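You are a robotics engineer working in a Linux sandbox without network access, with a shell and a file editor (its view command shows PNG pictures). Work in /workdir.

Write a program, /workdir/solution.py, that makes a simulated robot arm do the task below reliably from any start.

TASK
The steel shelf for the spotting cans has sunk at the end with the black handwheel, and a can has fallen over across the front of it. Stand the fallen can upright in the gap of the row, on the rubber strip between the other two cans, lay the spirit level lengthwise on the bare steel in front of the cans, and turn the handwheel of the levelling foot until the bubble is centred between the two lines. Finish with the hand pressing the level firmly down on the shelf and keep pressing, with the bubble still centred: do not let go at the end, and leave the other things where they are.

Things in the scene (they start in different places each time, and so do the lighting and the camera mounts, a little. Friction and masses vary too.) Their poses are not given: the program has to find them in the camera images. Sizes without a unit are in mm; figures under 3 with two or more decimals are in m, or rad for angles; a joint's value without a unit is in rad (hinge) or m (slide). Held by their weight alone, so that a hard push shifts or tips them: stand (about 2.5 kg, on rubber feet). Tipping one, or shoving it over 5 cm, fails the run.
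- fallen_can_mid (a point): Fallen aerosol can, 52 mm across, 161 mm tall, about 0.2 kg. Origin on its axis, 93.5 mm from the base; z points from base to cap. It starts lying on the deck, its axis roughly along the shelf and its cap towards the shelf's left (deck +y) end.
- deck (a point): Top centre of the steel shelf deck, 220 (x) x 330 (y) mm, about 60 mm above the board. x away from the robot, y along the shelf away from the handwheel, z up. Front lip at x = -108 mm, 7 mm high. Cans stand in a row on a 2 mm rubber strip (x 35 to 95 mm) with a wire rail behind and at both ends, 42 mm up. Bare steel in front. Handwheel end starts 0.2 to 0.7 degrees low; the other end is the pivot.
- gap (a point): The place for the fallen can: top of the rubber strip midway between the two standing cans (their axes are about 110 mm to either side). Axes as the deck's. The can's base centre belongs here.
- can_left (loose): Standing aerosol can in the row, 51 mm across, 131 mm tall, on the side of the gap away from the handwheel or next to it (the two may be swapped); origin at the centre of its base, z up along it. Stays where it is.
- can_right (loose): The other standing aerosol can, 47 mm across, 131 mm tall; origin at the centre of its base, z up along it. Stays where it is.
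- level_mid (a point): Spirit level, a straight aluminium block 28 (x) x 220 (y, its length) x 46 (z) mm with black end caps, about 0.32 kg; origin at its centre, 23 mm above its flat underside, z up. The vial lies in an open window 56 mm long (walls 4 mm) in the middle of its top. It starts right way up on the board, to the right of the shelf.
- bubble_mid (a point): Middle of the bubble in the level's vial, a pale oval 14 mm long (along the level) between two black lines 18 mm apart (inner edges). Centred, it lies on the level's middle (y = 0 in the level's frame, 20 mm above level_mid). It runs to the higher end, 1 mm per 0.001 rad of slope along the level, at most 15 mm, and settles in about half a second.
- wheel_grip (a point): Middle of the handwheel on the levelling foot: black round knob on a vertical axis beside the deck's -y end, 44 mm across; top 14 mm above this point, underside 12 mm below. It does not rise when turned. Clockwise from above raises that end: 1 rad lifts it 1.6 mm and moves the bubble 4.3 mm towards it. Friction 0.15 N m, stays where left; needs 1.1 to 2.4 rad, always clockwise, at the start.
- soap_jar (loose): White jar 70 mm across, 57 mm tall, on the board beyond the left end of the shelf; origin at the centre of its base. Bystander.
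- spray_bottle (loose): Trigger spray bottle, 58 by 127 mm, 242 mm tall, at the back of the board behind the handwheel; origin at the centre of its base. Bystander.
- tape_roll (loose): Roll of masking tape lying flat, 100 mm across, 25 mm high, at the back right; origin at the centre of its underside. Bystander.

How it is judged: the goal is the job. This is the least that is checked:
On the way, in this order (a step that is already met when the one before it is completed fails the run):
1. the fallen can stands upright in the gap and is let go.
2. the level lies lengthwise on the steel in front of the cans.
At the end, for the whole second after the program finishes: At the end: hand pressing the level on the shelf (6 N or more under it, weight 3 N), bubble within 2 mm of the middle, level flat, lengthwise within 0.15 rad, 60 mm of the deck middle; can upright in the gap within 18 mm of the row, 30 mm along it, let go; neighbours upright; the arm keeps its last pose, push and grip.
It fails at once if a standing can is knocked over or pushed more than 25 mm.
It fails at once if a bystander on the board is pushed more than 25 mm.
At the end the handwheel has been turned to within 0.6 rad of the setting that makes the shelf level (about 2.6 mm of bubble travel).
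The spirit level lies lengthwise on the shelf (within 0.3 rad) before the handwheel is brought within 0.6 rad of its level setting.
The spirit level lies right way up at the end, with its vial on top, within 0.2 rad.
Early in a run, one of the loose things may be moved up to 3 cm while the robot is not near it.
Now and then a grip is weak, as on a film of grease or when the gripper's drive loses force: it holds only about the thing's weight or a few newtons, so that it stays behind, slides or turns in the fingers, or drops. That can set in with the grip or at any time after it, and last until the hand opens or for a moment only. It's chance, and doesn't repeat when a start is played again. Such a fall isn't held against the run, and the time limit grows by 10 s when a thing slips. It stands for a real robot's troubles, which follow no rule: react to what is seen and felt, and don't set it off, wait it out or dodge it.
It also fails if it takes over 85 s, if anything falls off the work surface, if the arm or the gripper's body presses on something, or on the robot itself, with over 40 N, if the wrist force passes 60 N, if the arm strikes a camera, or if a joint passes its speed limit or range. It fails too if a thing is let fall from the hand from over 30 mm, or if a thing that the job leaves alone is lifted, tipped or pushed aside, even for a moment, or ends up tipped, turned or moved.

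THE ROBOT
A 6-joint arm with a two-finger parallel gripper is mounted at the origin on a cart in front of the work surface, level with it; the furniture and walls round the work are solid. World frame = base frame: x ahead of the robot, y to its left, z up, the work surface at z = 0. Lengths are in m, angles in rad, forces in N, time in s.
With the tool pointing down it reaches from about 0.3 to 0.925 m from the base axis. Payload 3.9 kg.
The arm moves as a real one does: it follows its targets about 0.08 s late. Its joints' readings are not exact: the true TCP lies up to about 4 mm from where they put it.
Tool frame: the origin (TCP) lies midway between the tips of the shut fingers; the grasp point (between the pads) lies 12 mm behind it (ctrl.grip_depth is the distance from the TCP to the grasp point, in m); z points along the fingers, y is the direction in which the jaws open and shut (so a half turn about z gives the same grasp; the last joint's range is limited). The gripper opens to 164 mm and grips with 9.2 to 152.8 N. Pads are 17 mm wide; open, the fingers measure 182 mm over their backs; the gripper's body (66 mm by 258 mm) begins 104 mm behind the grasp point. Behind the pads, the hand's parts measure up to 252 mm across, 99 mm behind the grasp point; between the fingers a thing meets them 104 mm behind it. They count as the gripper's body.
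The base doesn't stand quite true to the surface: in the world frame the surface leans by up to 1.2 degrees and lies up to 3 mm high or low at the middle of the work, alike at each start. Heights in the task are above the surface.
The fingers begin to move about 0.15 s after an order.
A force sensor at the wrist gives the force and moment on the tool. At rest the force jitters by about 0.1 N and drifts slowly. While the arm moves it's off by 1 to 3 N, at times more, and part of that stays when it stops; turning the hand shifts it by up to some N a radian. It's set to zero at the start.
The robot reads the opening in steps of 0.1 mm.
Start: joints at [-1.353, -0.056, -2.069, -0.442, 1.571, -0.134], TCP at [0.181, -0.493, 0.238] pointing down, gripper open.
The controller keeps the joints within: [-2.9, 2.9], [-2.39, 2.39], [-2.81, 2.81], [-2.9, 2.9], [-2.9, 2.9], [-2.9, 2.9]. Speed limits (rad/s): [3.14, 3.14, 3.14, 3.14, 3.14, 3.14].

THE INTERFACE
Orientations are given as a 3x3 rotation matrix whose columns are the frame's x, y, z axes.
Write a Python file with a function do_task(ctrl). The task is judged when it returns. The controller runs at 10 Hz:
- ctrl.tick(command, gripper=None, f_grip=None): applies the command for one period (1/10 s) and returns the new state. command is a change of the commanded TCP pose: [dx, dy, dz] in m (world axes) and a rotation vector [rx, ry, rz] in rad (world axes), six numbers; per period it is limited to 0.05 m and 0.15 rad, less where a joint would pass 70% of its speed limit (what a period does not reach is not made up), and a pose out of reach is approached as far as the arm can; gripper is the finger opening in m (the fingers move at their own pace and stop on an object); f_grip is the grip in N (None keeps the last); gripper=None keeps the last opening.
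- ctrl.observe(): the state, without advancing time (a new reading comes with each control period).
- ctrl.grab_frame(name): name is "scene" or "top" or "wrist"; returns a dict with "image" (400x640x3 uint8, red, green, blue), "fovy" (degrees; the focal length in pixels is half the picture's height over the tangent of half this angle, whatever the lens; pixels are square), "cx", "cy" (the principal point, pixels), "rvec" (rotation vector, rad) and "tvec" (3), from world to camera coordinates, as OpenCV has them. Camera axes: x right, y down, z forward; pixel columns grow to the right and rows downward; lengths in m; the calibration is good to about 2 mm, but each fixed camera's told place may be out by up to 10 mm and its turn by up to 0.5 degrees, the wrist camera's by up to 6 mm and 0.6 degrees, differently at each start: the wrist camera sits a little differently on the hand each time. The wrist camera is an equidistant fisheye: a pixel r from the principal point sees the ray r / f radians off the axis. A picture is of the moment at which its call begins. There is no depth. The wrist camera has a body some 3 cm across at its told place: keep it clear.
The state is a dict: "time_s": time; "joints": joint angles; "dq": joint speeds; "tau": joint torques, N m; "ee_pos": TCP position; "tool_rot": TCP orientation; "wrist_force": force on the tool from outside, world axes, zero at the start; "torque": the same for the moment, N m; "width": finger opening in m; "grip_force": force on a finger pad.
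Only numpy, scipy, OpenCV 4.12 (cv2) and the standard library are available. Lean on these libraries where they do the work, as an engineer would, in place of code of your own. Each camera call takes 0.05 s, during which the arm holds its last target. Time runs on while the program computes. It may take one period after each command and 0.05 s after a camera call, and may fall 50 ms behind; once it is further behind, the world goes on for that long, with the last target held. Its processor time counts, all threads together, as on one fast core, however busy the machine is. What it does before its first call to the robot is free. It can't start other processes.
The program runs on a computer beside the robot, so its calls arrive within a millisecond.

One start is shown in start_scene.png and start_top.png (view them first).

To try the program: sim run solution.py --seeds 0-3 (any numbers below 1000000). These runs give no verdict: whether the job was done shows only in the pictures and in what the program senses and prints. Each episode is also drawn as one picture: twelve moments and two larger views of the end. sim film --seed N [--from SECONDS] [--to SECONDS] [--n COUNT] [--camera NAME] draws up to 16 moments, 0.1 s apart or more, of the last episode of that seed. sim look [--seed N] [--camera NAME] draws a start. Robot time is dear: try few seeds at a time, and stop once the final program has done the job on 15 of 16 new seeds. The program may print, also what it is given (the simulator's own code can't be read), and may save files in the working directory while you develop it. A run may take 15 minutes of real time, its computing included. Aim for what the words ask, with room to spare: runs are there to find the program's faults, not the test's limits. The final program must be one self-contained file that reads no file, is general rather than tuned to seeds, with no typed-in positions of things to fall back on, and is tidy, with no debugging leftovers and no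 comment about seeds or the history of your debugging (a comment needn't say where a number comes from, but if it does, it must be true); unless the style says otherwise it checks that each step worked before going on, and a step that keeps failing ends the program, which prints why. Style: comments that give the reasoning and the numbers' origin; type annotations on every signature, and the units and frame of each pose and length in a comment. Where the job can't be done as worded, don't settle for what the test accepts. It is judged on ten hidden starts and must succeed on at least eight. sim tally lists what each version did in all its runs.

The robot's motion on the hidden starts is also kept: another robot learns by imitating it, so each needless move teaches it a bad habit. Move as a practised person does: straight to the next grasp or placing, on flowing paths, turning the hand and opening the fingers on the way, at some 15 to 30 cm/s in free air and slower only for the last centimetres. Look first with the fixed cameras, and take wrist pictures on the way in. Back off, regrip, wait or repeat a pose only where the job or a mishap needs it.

View /workdir/start_scene.png

View /workdir/start_top.png

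```bash
cd /workdir; ls -la; sim --help; sim run --help; sim look --help; sim film --help; nproc; python3 -c "import matplotlib; print(1)"
```

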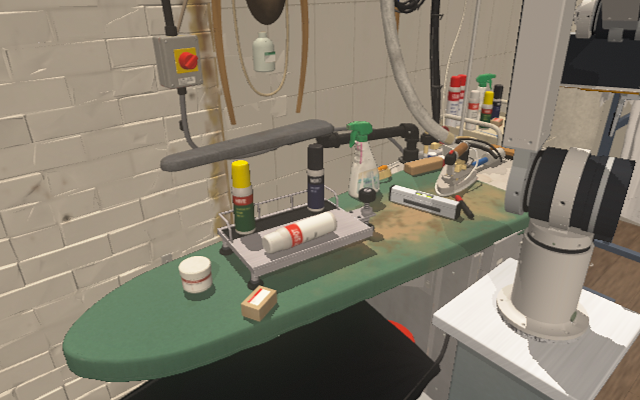

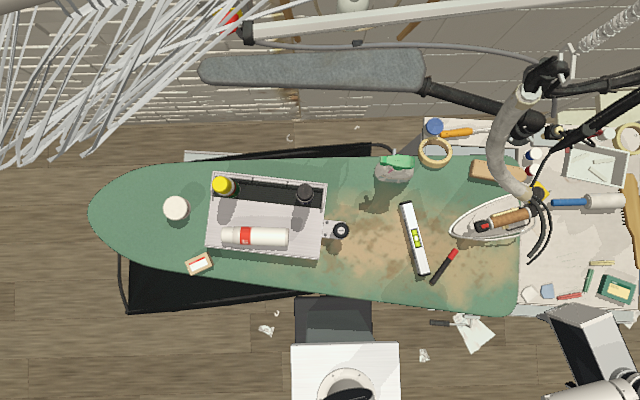

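```text
total 740
drwxr-xr-x  3 agent agent   4096 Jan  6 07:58 .
drwxr-xr-x 23 root  root    4096 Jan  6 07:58 ..
drwxr-xr-x  2 agent agent   4096 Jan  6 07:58 pics
-rw-r--r--  1 agent agent 337854 Jan  1  1970 start_scene.png
-rw-r--r--  1 agent agent 402828 Jan  1  1970 start_top.png
usage: sim [-h] {run,look,film,tally} ...

positional arguments:
  {run,look,film,tally}

options:
  -h, --help            show this help message and exit
usage: sim run [-h] [--seeds SEEDS] [--film] program

positional arguments:
  program

options:
  -h, --help     show this help message and exit
  --seeds SEEDS
  --film
usage: sim look [-h] [--seed SEED] [--camera CAMERA]

options:
  -h, --help       show this help message and exit
  --seed SEED
  --camera CAMERA
usage: sim film [-h] [--seed SEED] [--from START] [--to STOP] [--n N]
                [--camera CAMERA]

options:
  -h, --help       show this help message and exit
  --seed SEED
  --from START
  --to STOP
  --n N
  --camera CAMERA
4
Traceback (most recent call last):
  File "<string>", line 1, in <module>
    import matplotlib; print(1)
    ^^^^^^^^^^^^^^^^^
ModuleNotFoundError: No module named 'matplotlib'
```

```bash
cd /workdir; mkdir -p data; cat > cap.py <<'E'
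import pickle, numpy as np, glob, time
def do_task(ctrl):
    d={n:ctrl.grab_frame(n) for n in ("scene","top","wrist")}
    d['state']=ctrl.observe()
    k=len(glob.glob('/workdir/data/cap*.pkl'))
    pickle.dump(d,open(f'/workdir/data/cap{k}_{int(abs(d["top"]["tvec"][0])*1e6)}.pkl','wb'))
    for n in ("scene","top","wrist"):
        print(n,{a:b for a,b in d[n].items() if a!='image'})
    print(d['state'], ctrl.grip_depth, [a for a in dir(ctrl) if a[0]!='_'])
E
time sim run cap.py --seeds 0-3; ls data pics
```

```text
seed 0: ran (1.45 s)
  peaks (forces smoothed over 0.04 s; joint_speed as a share of its limit): {'wrist_N': 0.03, 'joint_speed': 0.0}
  printed:
    scene {'fovy': 48.47186315393435, 'cx': 318.89084015684546, 'cy': 198.71083463651183, 'rvec': array([ 0.90664234, -2.16514223,  1.31813058]), 'tvec': array([0.43529166, 0.20900798, 0.9173445 ])}
    top {'fovy': 46.22301857927765, 'cx': 307.24620377636114, 'cy': 197.75538126441208, 'rvec': array([ 2.18404833, -2.18433974,  0.08210321]), 'tvec': array([0.11686187, 0.58648463, 1.35987608])}
    wrist {'fovy': 65.70646984690485, 'cx': 315.8203513944181, 'cy': 198.56660392648405, 'rvec': array([-0.53886186,  3.03465508,  0.34248618]), 'tvec': array([-0.00626237,  0.4820269 ,  0.59391366])}
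    {'time_s': 0.15, 'joints': array([-1.35319588, -0.05627952, -2.06892659, -0.44137437,  1.57080496,
           -0.13419712]), 'dq': array([ 0.00044148, -0.00072498, -0.00104075, -0.00022831,  0.00038448,
           -0.00011891]), 'tau': array([-3.00029628e-01, -3.14556138e+01,  3.31083125e+01, -7.75556761e+00,
           -5.72779162e-02, -3.07106338e-02]), 'ee_pos': array([ 0.18087058, -0.49272338,  0.2383793 ]), 'tool_rot': array([[ 3.44585817e-01, -9.38754817e-01, -9.44133644e-05],
           [-9.38754703e-01, -3.44585822e-01,  4.66999298e-04],
           [-4.70931348e-04, -7.22903448e-05, -9.99999886e-01]]), 'wrist_force': array([-0.01136731,  0.10339335, -0.03947046]), 'torque': array([ 0.00666216, -0.00195745, -0.00228426]), 'grip_force': 0.0, 'width': 0.16401000000000002} 0.0115 ['MotionError', 'grab_frame', 'grip_depth', 'observe', 'tick']
seed 1: ran (1.45 s)
  peaks (forces smoothed over 0.04 s; joint_speed as a share of its limit): {'wrist_N': 0.03, 'joint_speed': 0.0}
  printed:
    scene {'fovy': 48.47186315393435, 'cx': 318.89084015684546, 'cy': 198.71083463651183, 'rvec': array([ 0.95954438, -2.13782763,  1.31580556]), 'tvec': array([0.47840826, 0.22414312, 0.90424253])}
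    top {'fovy': 46.22301857927765, 'cx': 307.24620377636114, 'cy': 197.75538126441208, 'rvec': array([ 2.17666143, -2.2187308 ,  0.05845154]), 'tvec': array([0.11433244, 0.54585883, 1.366489  ])}
    wrist {'fovy': 65.70646984690485, 'cx': 315.8203513944181, 'cy': 198.56660392648405, 'rvec': array([-0.53886186,  3.03465508,  0.34248618]), 'tvec': array([-0.00625929,  0.48202689,  0.59391496])}
    {'time_s': 0.15, 'joints': array([-1.35319517, -0.05627923, -2.06892839, -0.44137403,  1.57080273,
           -0.13419996]), 'dq': array([-0.0004159 , -0.00088847, -0.00029758, -0.00134517, -0.00070582,
            0.00078077]), 'tau': array([-4.26499016e-01, -3.15211223e+01,  3.31799783e+01, -7.75193218e+00,
           -3.17890989e-02,  5.61480052e-02]), 'ee_pos': array([ 0.18087007, -0.49272248,  0.23837809]), 'tool_rot': array([[ 3.44589150e-01, -9.38753593e-01, -9.71152357e-05],
           [-9.38753479e-01, -3.44589156e-01,  4.68899204e-04],
           [-4.73645669e-04, -7.04103124e-05, -9.99999885e-01]]), 'wrist_force': array([0.06988504, 0.01425345, 0.04268217]), 'torque': array([-0.00021146,  0.00252154, -0.00233533]), 'grip_force': 0.0, 'width': 0.16401000000000002} 0.0115 ['MotionError', 'grab_frame', 'grip_depth', 'observe', 'tick']
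seed 2: ran (1.45 s)
  peaks (forces smoothed over 0.04 s; joint_speed as a share of its limit): {'wrist_N': 0.03, 'joint_speed': 0.0}
  printed:
    scene {'fovy': 48.47186315393435, 'cx': 318.89084015684546, 'cy': 198.71083463651183, 'rvec': array([ 0.95723656, -2.15168756,  1.31889321]), 'tvec': array([0.43945891, 0.22083606, 0.91980637])}
    top {'fovy': 46.22301857927765, 'cx': 307.24620377636114, 'cy': 197.75538126441208, 'rvec': array([ 2.14828221, -2.21413958,  0.07474352]), 'tvec': array([0.12250422, 0.56863321, 1.38609453])}
    wrist {'fovy': 65.70646984690485, 'cx': 315.8203513944181, 'cy': 198.56660392648405, 'rvec': array([-0.53886186,  3.03465508,  0.34248618]), 'tvec': array([-0.00626206,  0.4820223 ,  0.59391838])}
    {'time_s': 0.15, 'joints': array([-1.35319429, -0.05627725, -2.06892791, -0.44137545,  1.57080493,
           -0.13419876]), 'dq': array([-5.61833394e-04, -4.92981176e-04,  5.42845167e-04, -4.74370045e-04,
            8.48071458e-04, -4.75695089e-05]), 'tau': array([ -0.41708263, -31.56808077,  33.13515833,  -7.79954394,
            -0.06486745,  -0.06357696]), 'ee_pos': array([ 0.18087128, -0.49272275,  0.23837764]), 'tool_rot': array([[ 3.44588843e-01, -9.38753706e-01, -9.49848656e-05],
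           [-9.38753591e-01, -3.44588849e-01,  4.69446819e-04],
           [-4.73425667e-04, -7.25987528e-05, -9.99999885e-01]]), 'wrist_force': array([-0.0866948 ,  0.02657788,  0.05438031]), 'torque': array([ 0.00240985,  0.00123112, -0.00315336]), 'grip_force': 0.0, 'width': 0.16401000000000002} 0.0115 ['MotionError', 'grab_frame', 'grip_depth', 'observe', 'tick']
seed 3: ran (1.45 s)
  peaks (forces smoothed over 0.04 s; joint_speed as a share of its limit): {'wrist_N': 0.03, 'joint_speed': 0.0}
  printed:
    scene {'fovy': 48.47186315393435, 'cx': 318.89084015684546, 'cy': 198.71083463651183, 'rvec': array([ 0.99039901, -2.1317858 ,  1.33748988]), 'tvec': array([0.4551351 , 0.24745131, 0.91674732])}
    top {'fovy': 46.22301857927765, 'cx': 307.24620377636114, 'cy': 197.75538126441208, 'rvec': array([ 2.17824606, -2.20538039,  0.06231753]), 'tvec': array([0.10699145, 0.56294642, 1.38894932])}
    wrist {'fovy': 65.70646984690485, 'cx': 315.8203513944181, 'cy': 198.56660392648405, 'rvec': array([-0.53886186,  3.03465508,  0.34248618]), 'tvec': array([-0.0062627 ,  0.48202648,  0.59391393])}
    {'time_s': 0.15, 'joints': array([-1.35319484, -0.05627729, -2.06892749, -0.44137517,  1.57080613,
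           -0.13420143]), 'dq': array([-0.00050787,  0.00027796,  0.00031178, -0.00037617,  0.00121315,
           -0.00047268]), 'tau': array([-4.18212959e-01, -3.15380362e+01,  3.31469848e+01, -7.82428515e+00,
           -3.74423032e-02,  1.99400848e-02]), 'ee_pos': array([ 0.18087139, -0.49272287,  0.23837783]), 'tool_rot': array([[ 3.44590833e-01, -9.38752976e-01, -9.37711849e-05],
           [-9.38752861e-01, -3.44590837e-01,  4.69529252e-04],
           [-4.73084674e-04, -7.37675078e-05, -9.99999885e-01]]), 'wrist_force': array([ 0.01092969, -0.04118251, -0.07435814]), 'torque': array([-0.00050152, -0.00566656,  0.00140254]), 'grip_force': 0.0, 'width': 0.16401000000000002} 0.0115 ['MotionError', 'grab_frame', 'grip_depth', 'observe', 'tick']
4 run
data:
cap0_116861.pkl
cap1_114332.pkl
cap2_106991.pkl
cap3_122504.pkl

pics:

real	0m9.530s
user	0m0.032s
sys	0m0.000s
```

```bash
cd /workdir; sed -i '/print/d;/for n in ("scene","top","wrist"):$/d' cap.py; sim run cap.py --seeds 4-15 | grep -c ran; ls data pics; cat > v.py <<'E'
import pickle,glob,cv2,numpy as np
fs=sorted(glob.glob('data/cap*.pkl'),key=lambda f:int(f.split('cap')[1].split('_')[0]))
D=[pickle.load(open(f,'rb')) for f in fs]
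if __name__=='__main__':
  for k in range(2):
    ims=[cv2.resize(d['top']['image'][110:330,130:530],None,fx=2,fy=2,interpolation=cv2.INTER_CUBIC) for d in D[8*k:8*k+8]]
    cv2.imwrite(f'pics/t{k}.png',np.vstack([np.hstack(ims[i:i+2]) for i in range(0,8,2)])[...,::-1])
  ims=[cv2.resize(d['scene']['image'][110:330,130:530],None,fx=2,fy=2,interpolation=cv2.INTER_CUBIC) for d in D[:8]]
  cv2.imwrite(f'pics/s.png',np.vstack([np.hstack(ims[i:i+2]) for i in range(0,8,2)])[...,::-1])
  cv2.imwrite('pics/w.png',cv2.resize(D[0]['wrist']['image'],None,fx=2,fy=2)[...,::-1])
  for n in ('scene','top','wrist'):
    f=D[0][n];R=cv2.Rodrigues(f['rvec'])[0];c=-R.T@f['tvec'];print(n,c,R)
  s=D[0]['state'];print(s['tool_rot'].T@(c-s['ee_pos']),s['tool_rot'].T@R.T)
E
python3 v.py
```

View /workdir/pics/t0.png

View /workdir/pics/t1.png

View /workdir/pics/s.png

View /workdir/pics/w.png

```text
12
data:
cap0_116861.pkl
cap10_117200.pkl
cap11_101433.pkl
cap12_88499.pkl
cap13_123895.pkl
cap14_126695.pkl
cap15_116480.pkl
cap1_114332.pkl
cap2_106991.pkl
cap3_122504.pkl
cap4_77839.pkl
cap5_113575.pkl
cap6_116553.pkl
cap7_86141.pkl
cap8_99509.pkl
cap9_107281.pkl

pics:
scene [-0.24675315  0.80035007  0.61093105] [[-0.68508454 -0.72757076 -0.036055  ]
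 [-0.30205663  0.32876056 -0.89480628]
 [ 0.66288835 -0.6021273  -0.44499635]]
top [0.48428704 0.11829801 1.39941257] [[-1.73654280e-04 -9.99999395e-01  1.08628978e-03]
 [-9.97259334e-01  9.28090236e-05 -7.39852166e-02]
 [ 7.39850710e-02 -1.09616047e-03 -9.97258747e-01]]
wrist [ 0.20214324 -0.56747569  0.47141493] [[-0.9388164  -0.34441575  0.00125197]
 [-0.3354734   0.91525211  0.22309454]
 [-0.07798314  0.20902481 -0.97479601]]
[ 0.07739459  0.00577193 -0.23307252] [[-1.81501701e-04 -9.74901660e-01 -2.22635847e-01]
 [ 9.99999107e-01 -4.71753939e-04  1.25052709e-03]
 [-1.32417028e-03 -2.22635421e-01  9.74900875e-01]]
```

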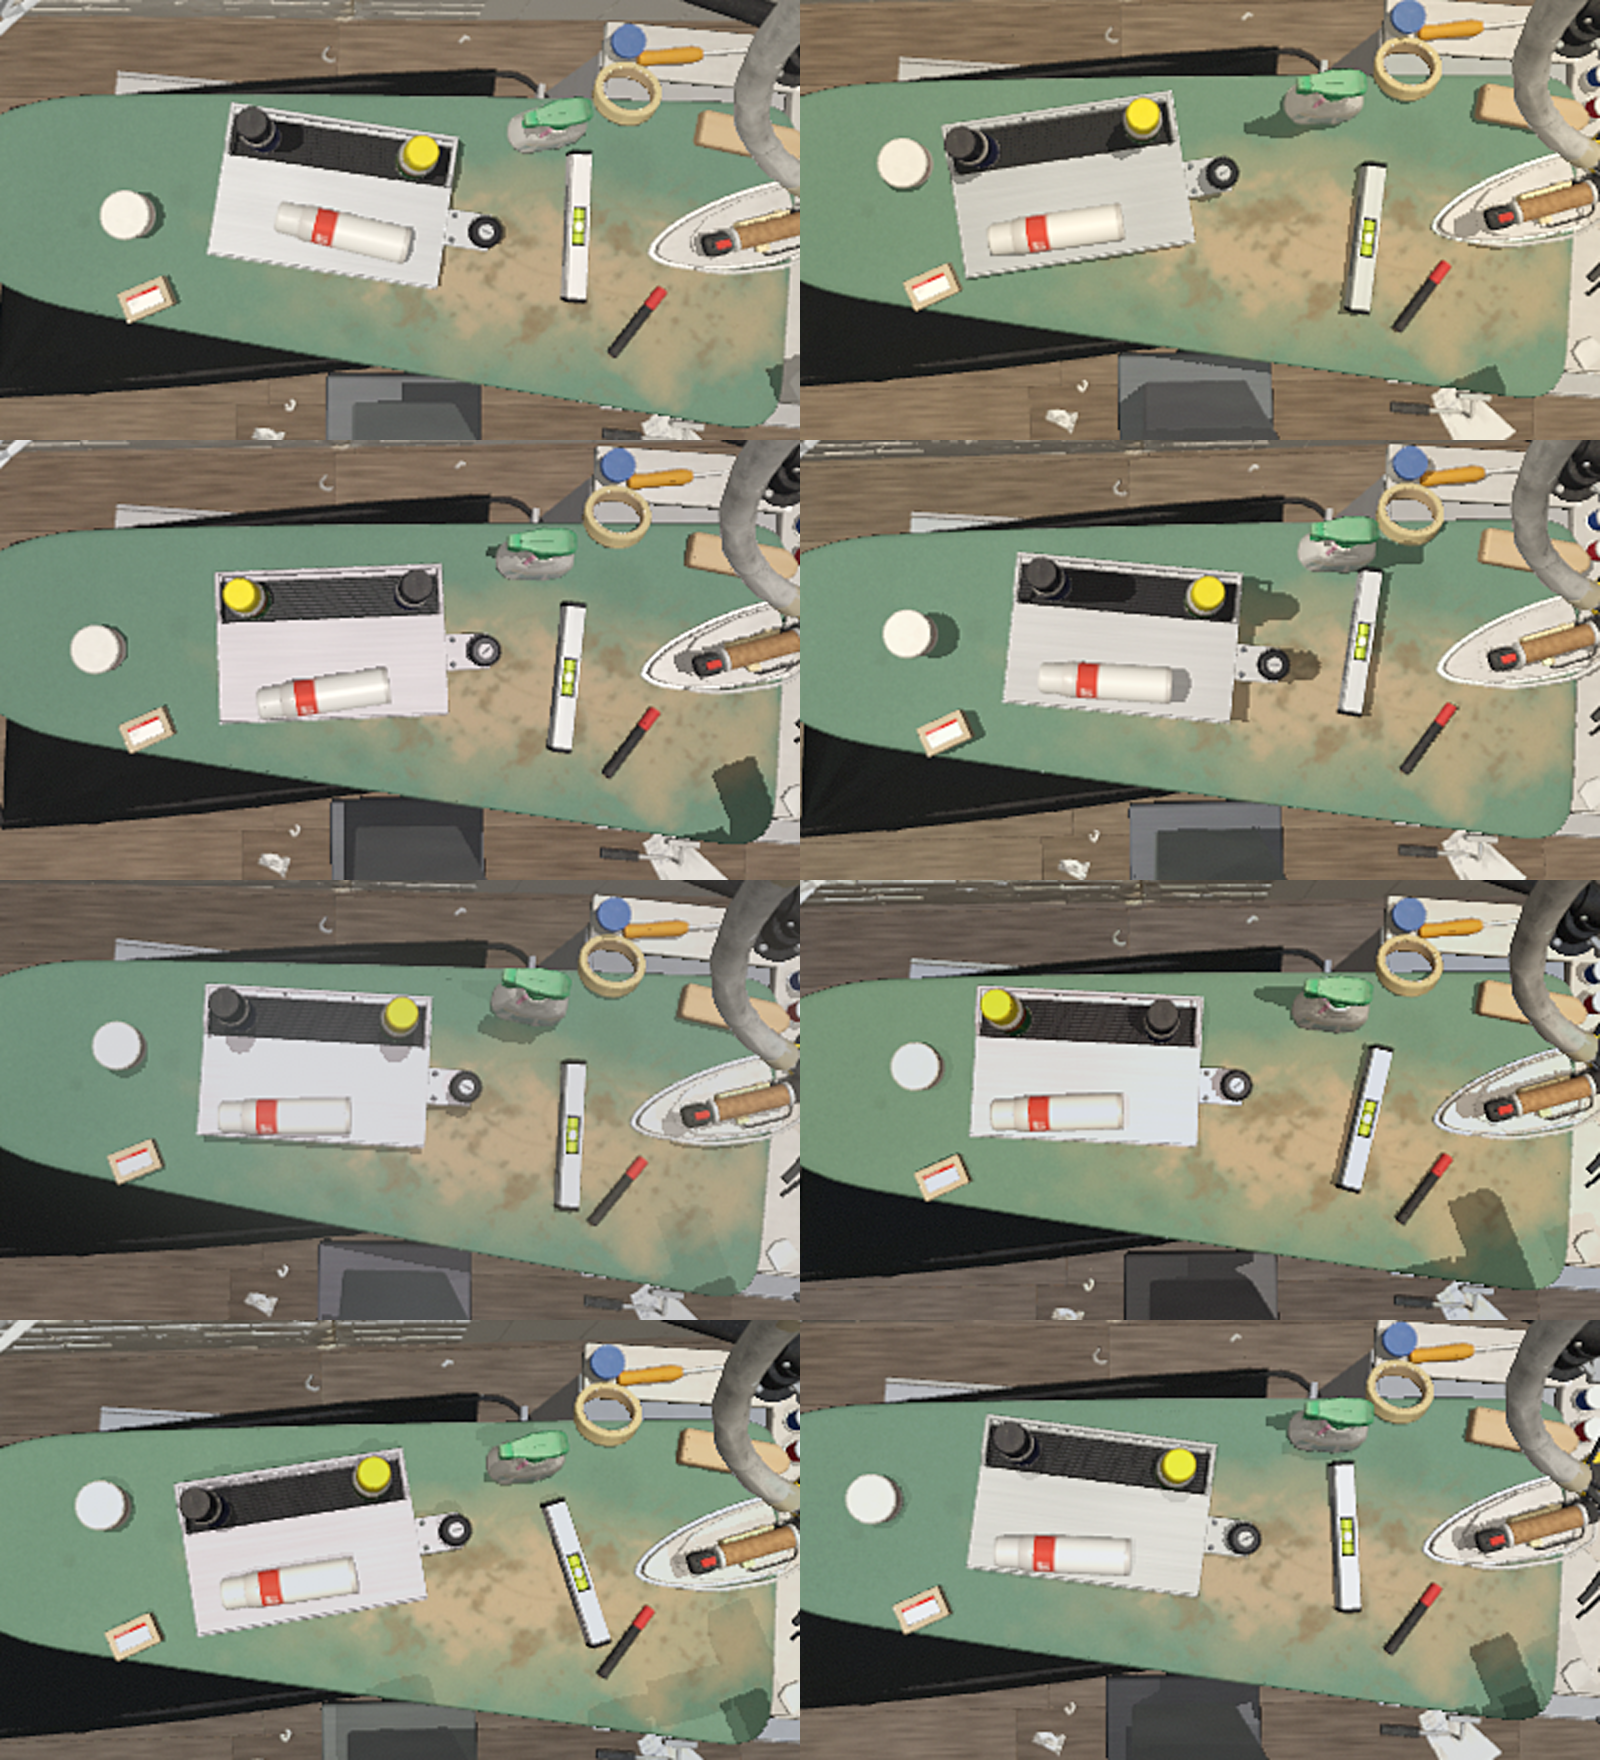

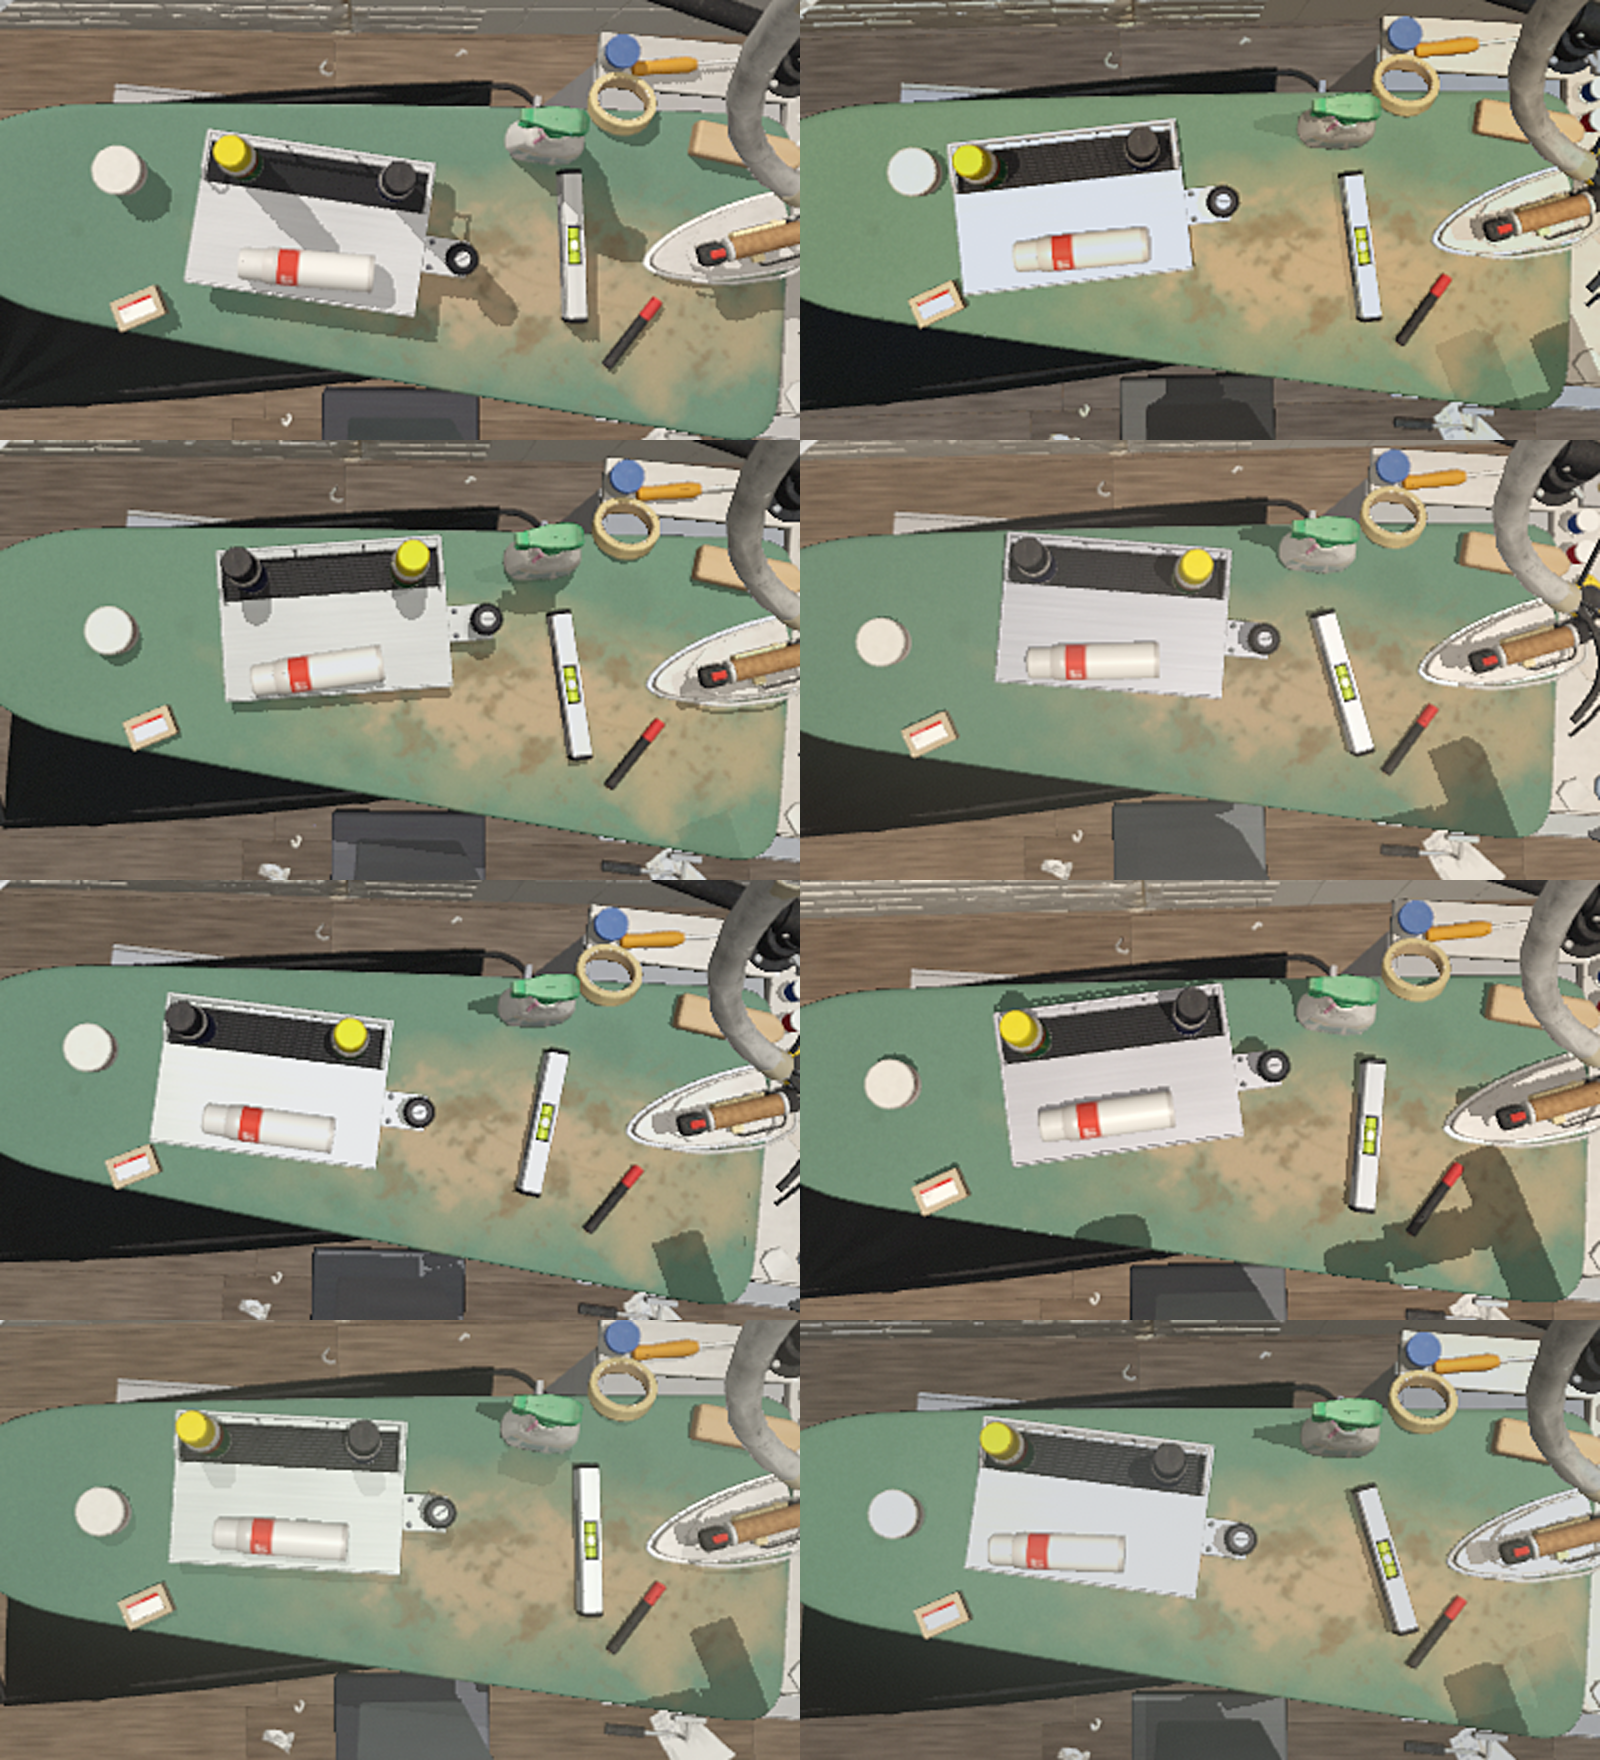

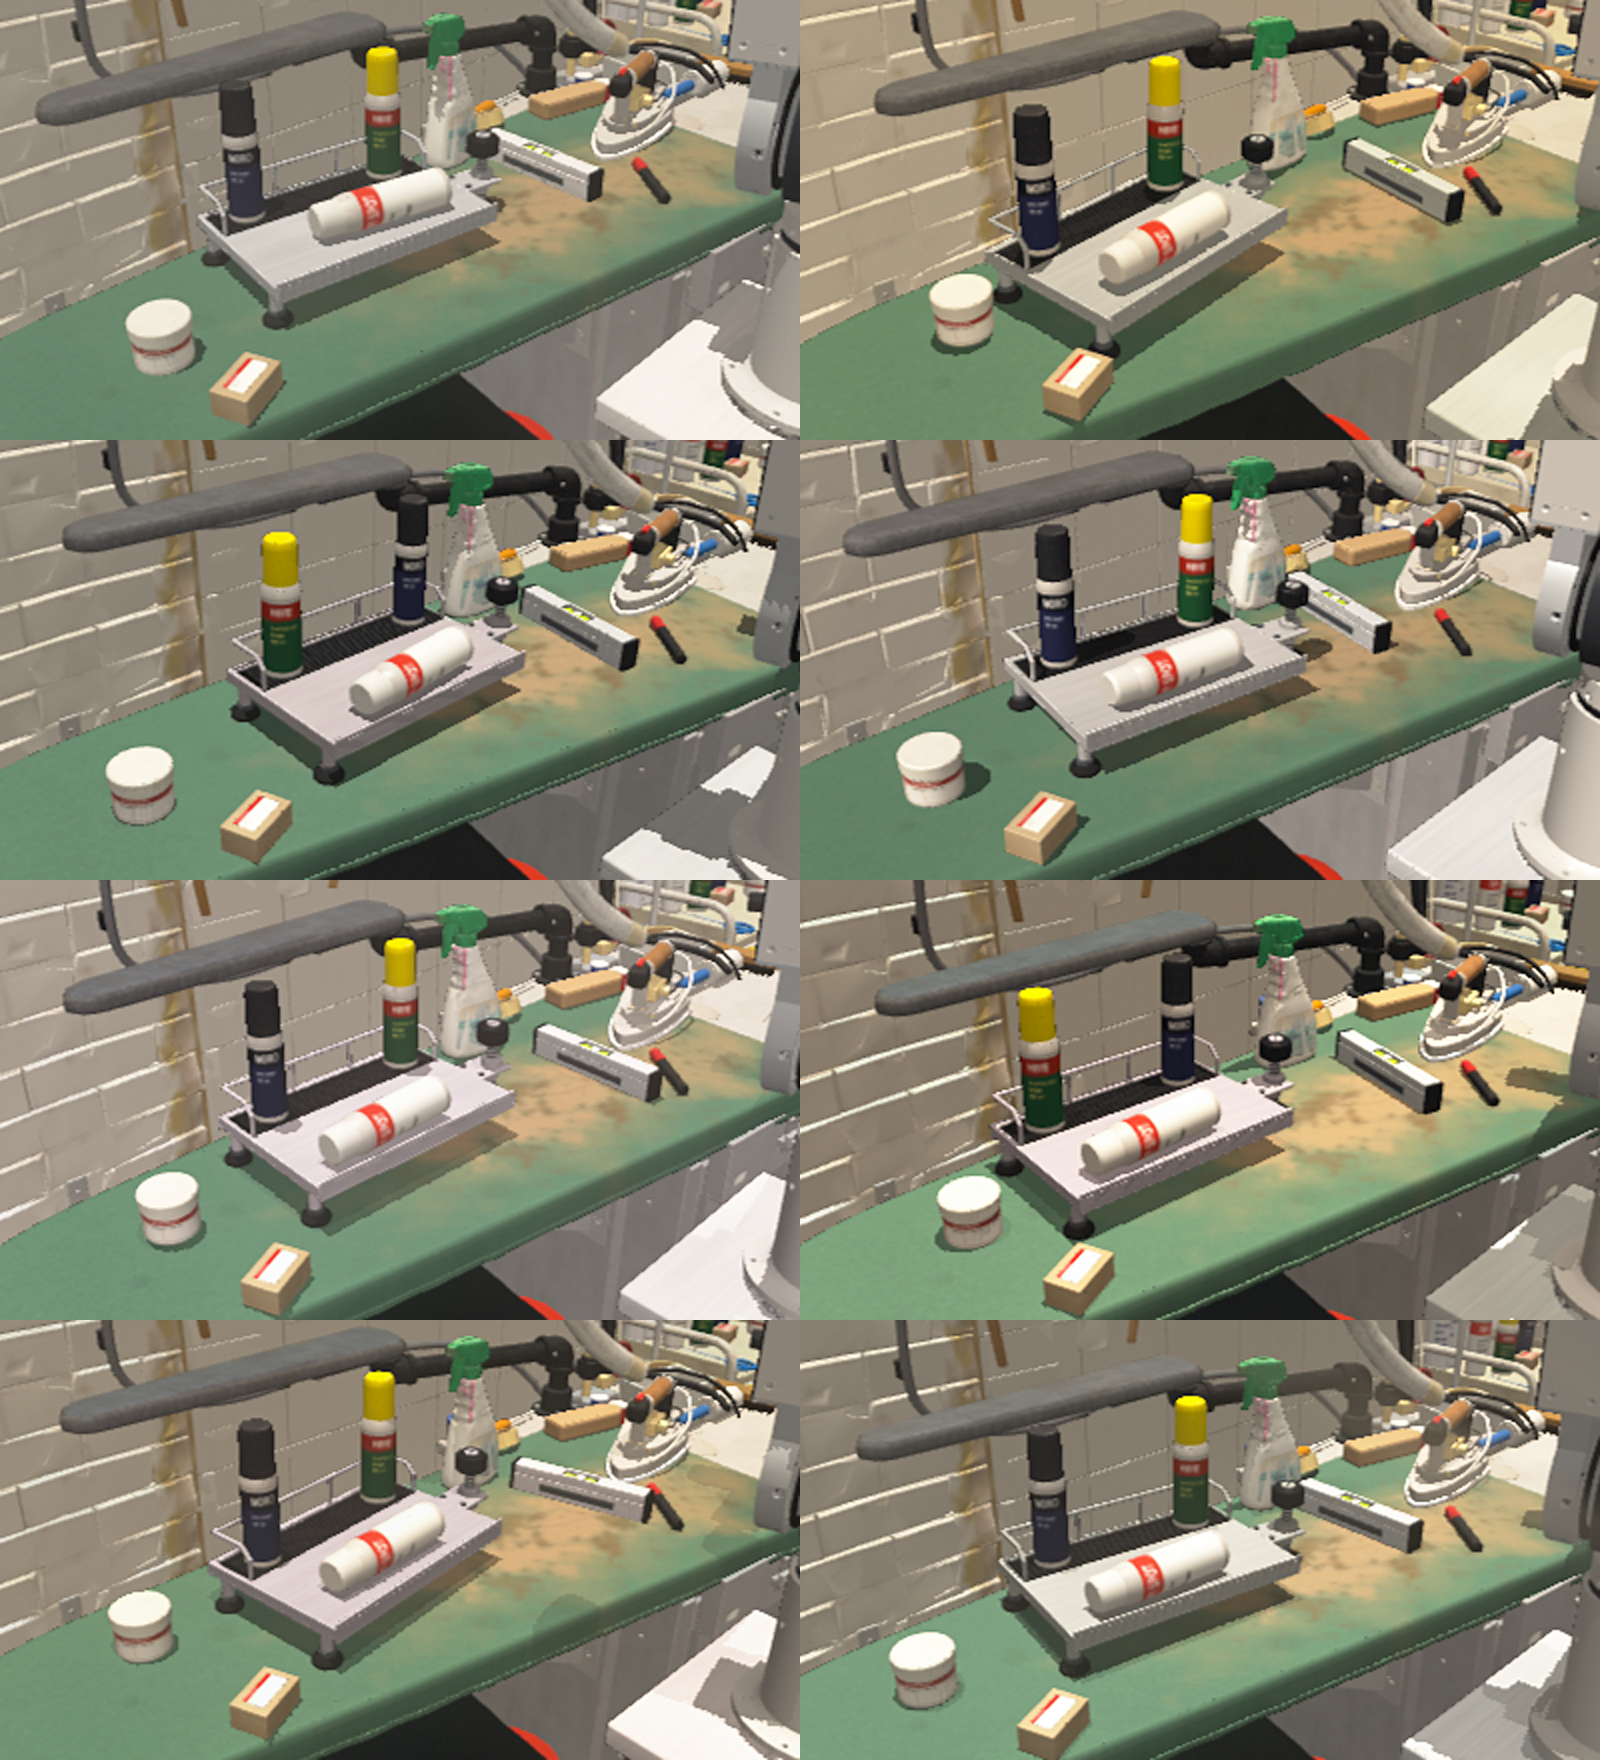

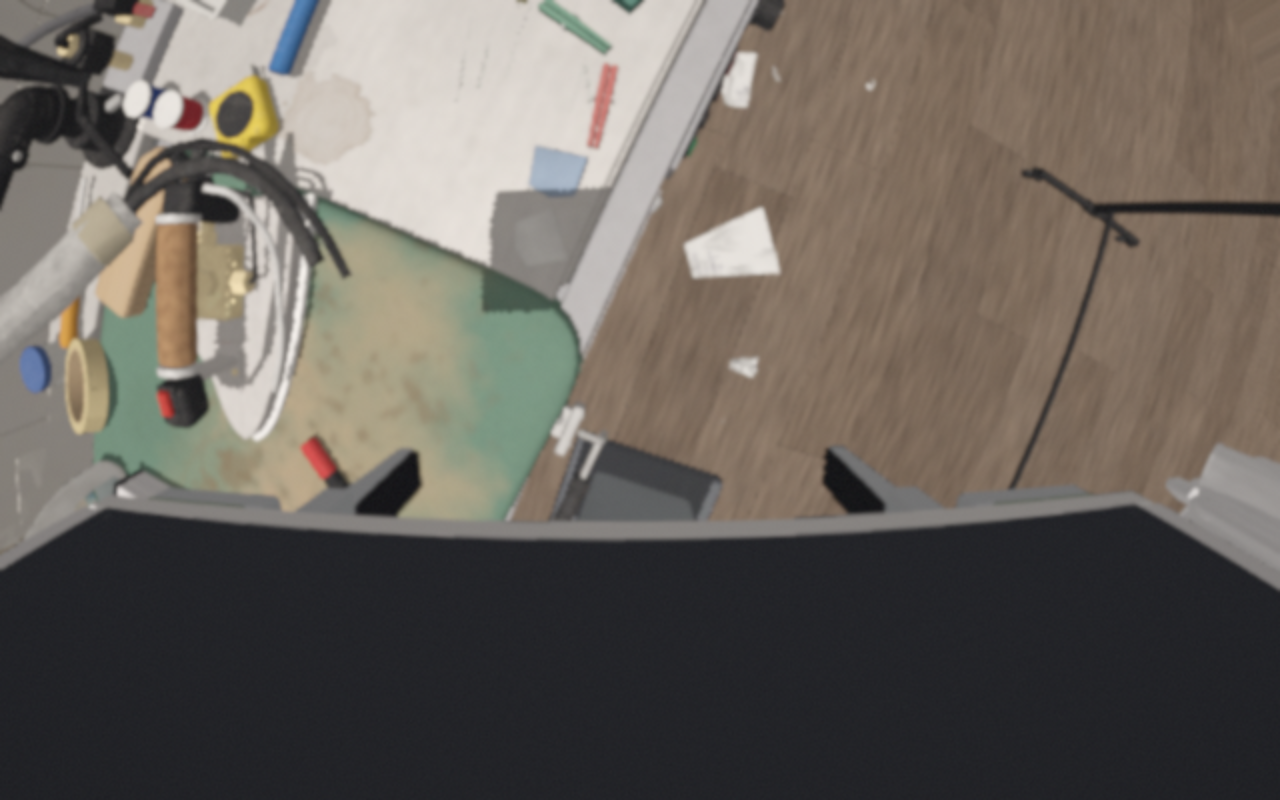

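```bash
cd /workdir; cat > tri.py <<'E'
from v import *
def ray(f,u,v):
    F=200/np.tan(np.radians(f['fovy'])/2);R=cv2.Rodrigues(f['rvec'])[0]
    d=R.T@np.array([(u-f['cx'])/F,(v-f['cy'])/F,1]);return -R.T@f['tvec'],d/np.linalg.norm(d)
def tri(k,t,s):
    A=np.zeros((3,3));b=np.zeros(3)
    for n,p in (('top',t),('scene',s)):
        o,d=ray(D[k][n],130+p[0]/2-.25,110+p[1]/2-.25);M=np.eye(3)-np.outer(d,d);A+=M;b+=M@o
    return np.linalg.solve(A,b).round(4)
print('yellow top',tri(0,(421,153),(382,52)),'black top',tri(0,(254,126),(236,87)),'wheel',tri(0,(485,231),(483,135)),'corner',tri(0,(208,253),(272,283)),'spray',tri(0,(560,113),(447,17)))
print('yellow top',tri(2,(240,154),(280,98)),'black top',tri(2,(417,145),(412,59)),'wheel',tri(2,(483,210),(502,143)),'corner',tri(2,(220,281),(325,303)))
def pl(k,p,z):
    o,d=ray(D[k]['top'],130+p[0]/2-.25,110+p[1]/2-.25);return o+d*(z-o[2])/d[2]
print(pl(0,(277,213),.086),pl(0,(411,246),.086),pl(0,(578,226),.046))
E
python3 tri.py
cat > ex.py <<'E'
import pickle, numpy as np
from scipy.spatial.transform import Rotation as Ro
def down(yaw): return np.array([[np.cos(yaw),np.sin(yaw),0],[np.sin(yaw),-np.cos(yaw),0],[0,0,-1.]])
def do_task(ctrl):
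    s=ctrl.observe();p=s['ee_pos'].copy();R=s['tool_rot'].copy();log=[];fr=[]
    def go(P,Q,n,g=None):
        nonlocal p,R
        p0=p.copy();R0=R.copy();rv=Ro.from_matrix(Q@R0.T).as_rotvec()
        for i in range(1,n+4):
            t=min(i/n,1);t=t*t*(3-2*t);pn=p0+(np.array(P)-p0)*t;Rn=Ro.from_rotvec(rv*t).as_matrix()@R0
            log.append(ctrl.tick(np.r_[pn-p,Ro.from_matrix(Rn@R.T).as_rotvec()],gripper=g));p,R=pn,Rn;log[-1]['cmd']=p
        d={k:ctrl.grab_frame(k) for k in ("scene","top","wrist")};d['state']=ctrl.observe();fr.append(d)
    X=lambda a:Ro.from_rotvec([a,0,0]).as_matrix();Y=lambda a:Ro.from_rotvec([0,a,0]).as_matrix()
    go([.42,-.1,.25],down(-1.57),20,.08)
    go([.45,.22,.26],down(-1.57),15)
    go([.45,.22,.28],X(-.5)@down(-1.57),10)
    go([.5,.22,.32],Y(-.7)@down(0),20,0.0)
    go([.5,.22,.30],down(0),12,.164)
    pickle.dump((log,fr),open('/workdir/data/ex.pkl','wb'))
E
sim run ex.py --seeds 0; ls pics
```

```text
yellow top [0.595  0.0293 0.2319] black top [0.6305 0.2393 0.2334] wheel [ 0.4987 -0.0673  0.1068] corner [0.4713 0.323  0.0599] spray [ 0.6436 -0.1474  0.2307]
yellow top [0.5847 0.2496 0.2367] black top [0.5943 0.0256 0.2367] wheel [ 0.5124 -0.0746  0.1131] corner [0.4189 0.3059 0.0542]
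[0.52977484 0.22612671 0.086     ] [0.48363926 0.03859931 0.086     ] [ 0.51235017 -0.20489619  0.046     ]
seed 0: ran (11.25 s)
  peaks (forces smoothed over 0.04 s; joint_speed as a share of its limit): {'wrist_N': 1.86, 'joint_speed': 0.51}
seed 0 drawn, picture: /workdir/pics/film_17_0.png
1 run
film_17_0.png
s.png
t0.png
t1.png
w.png
```

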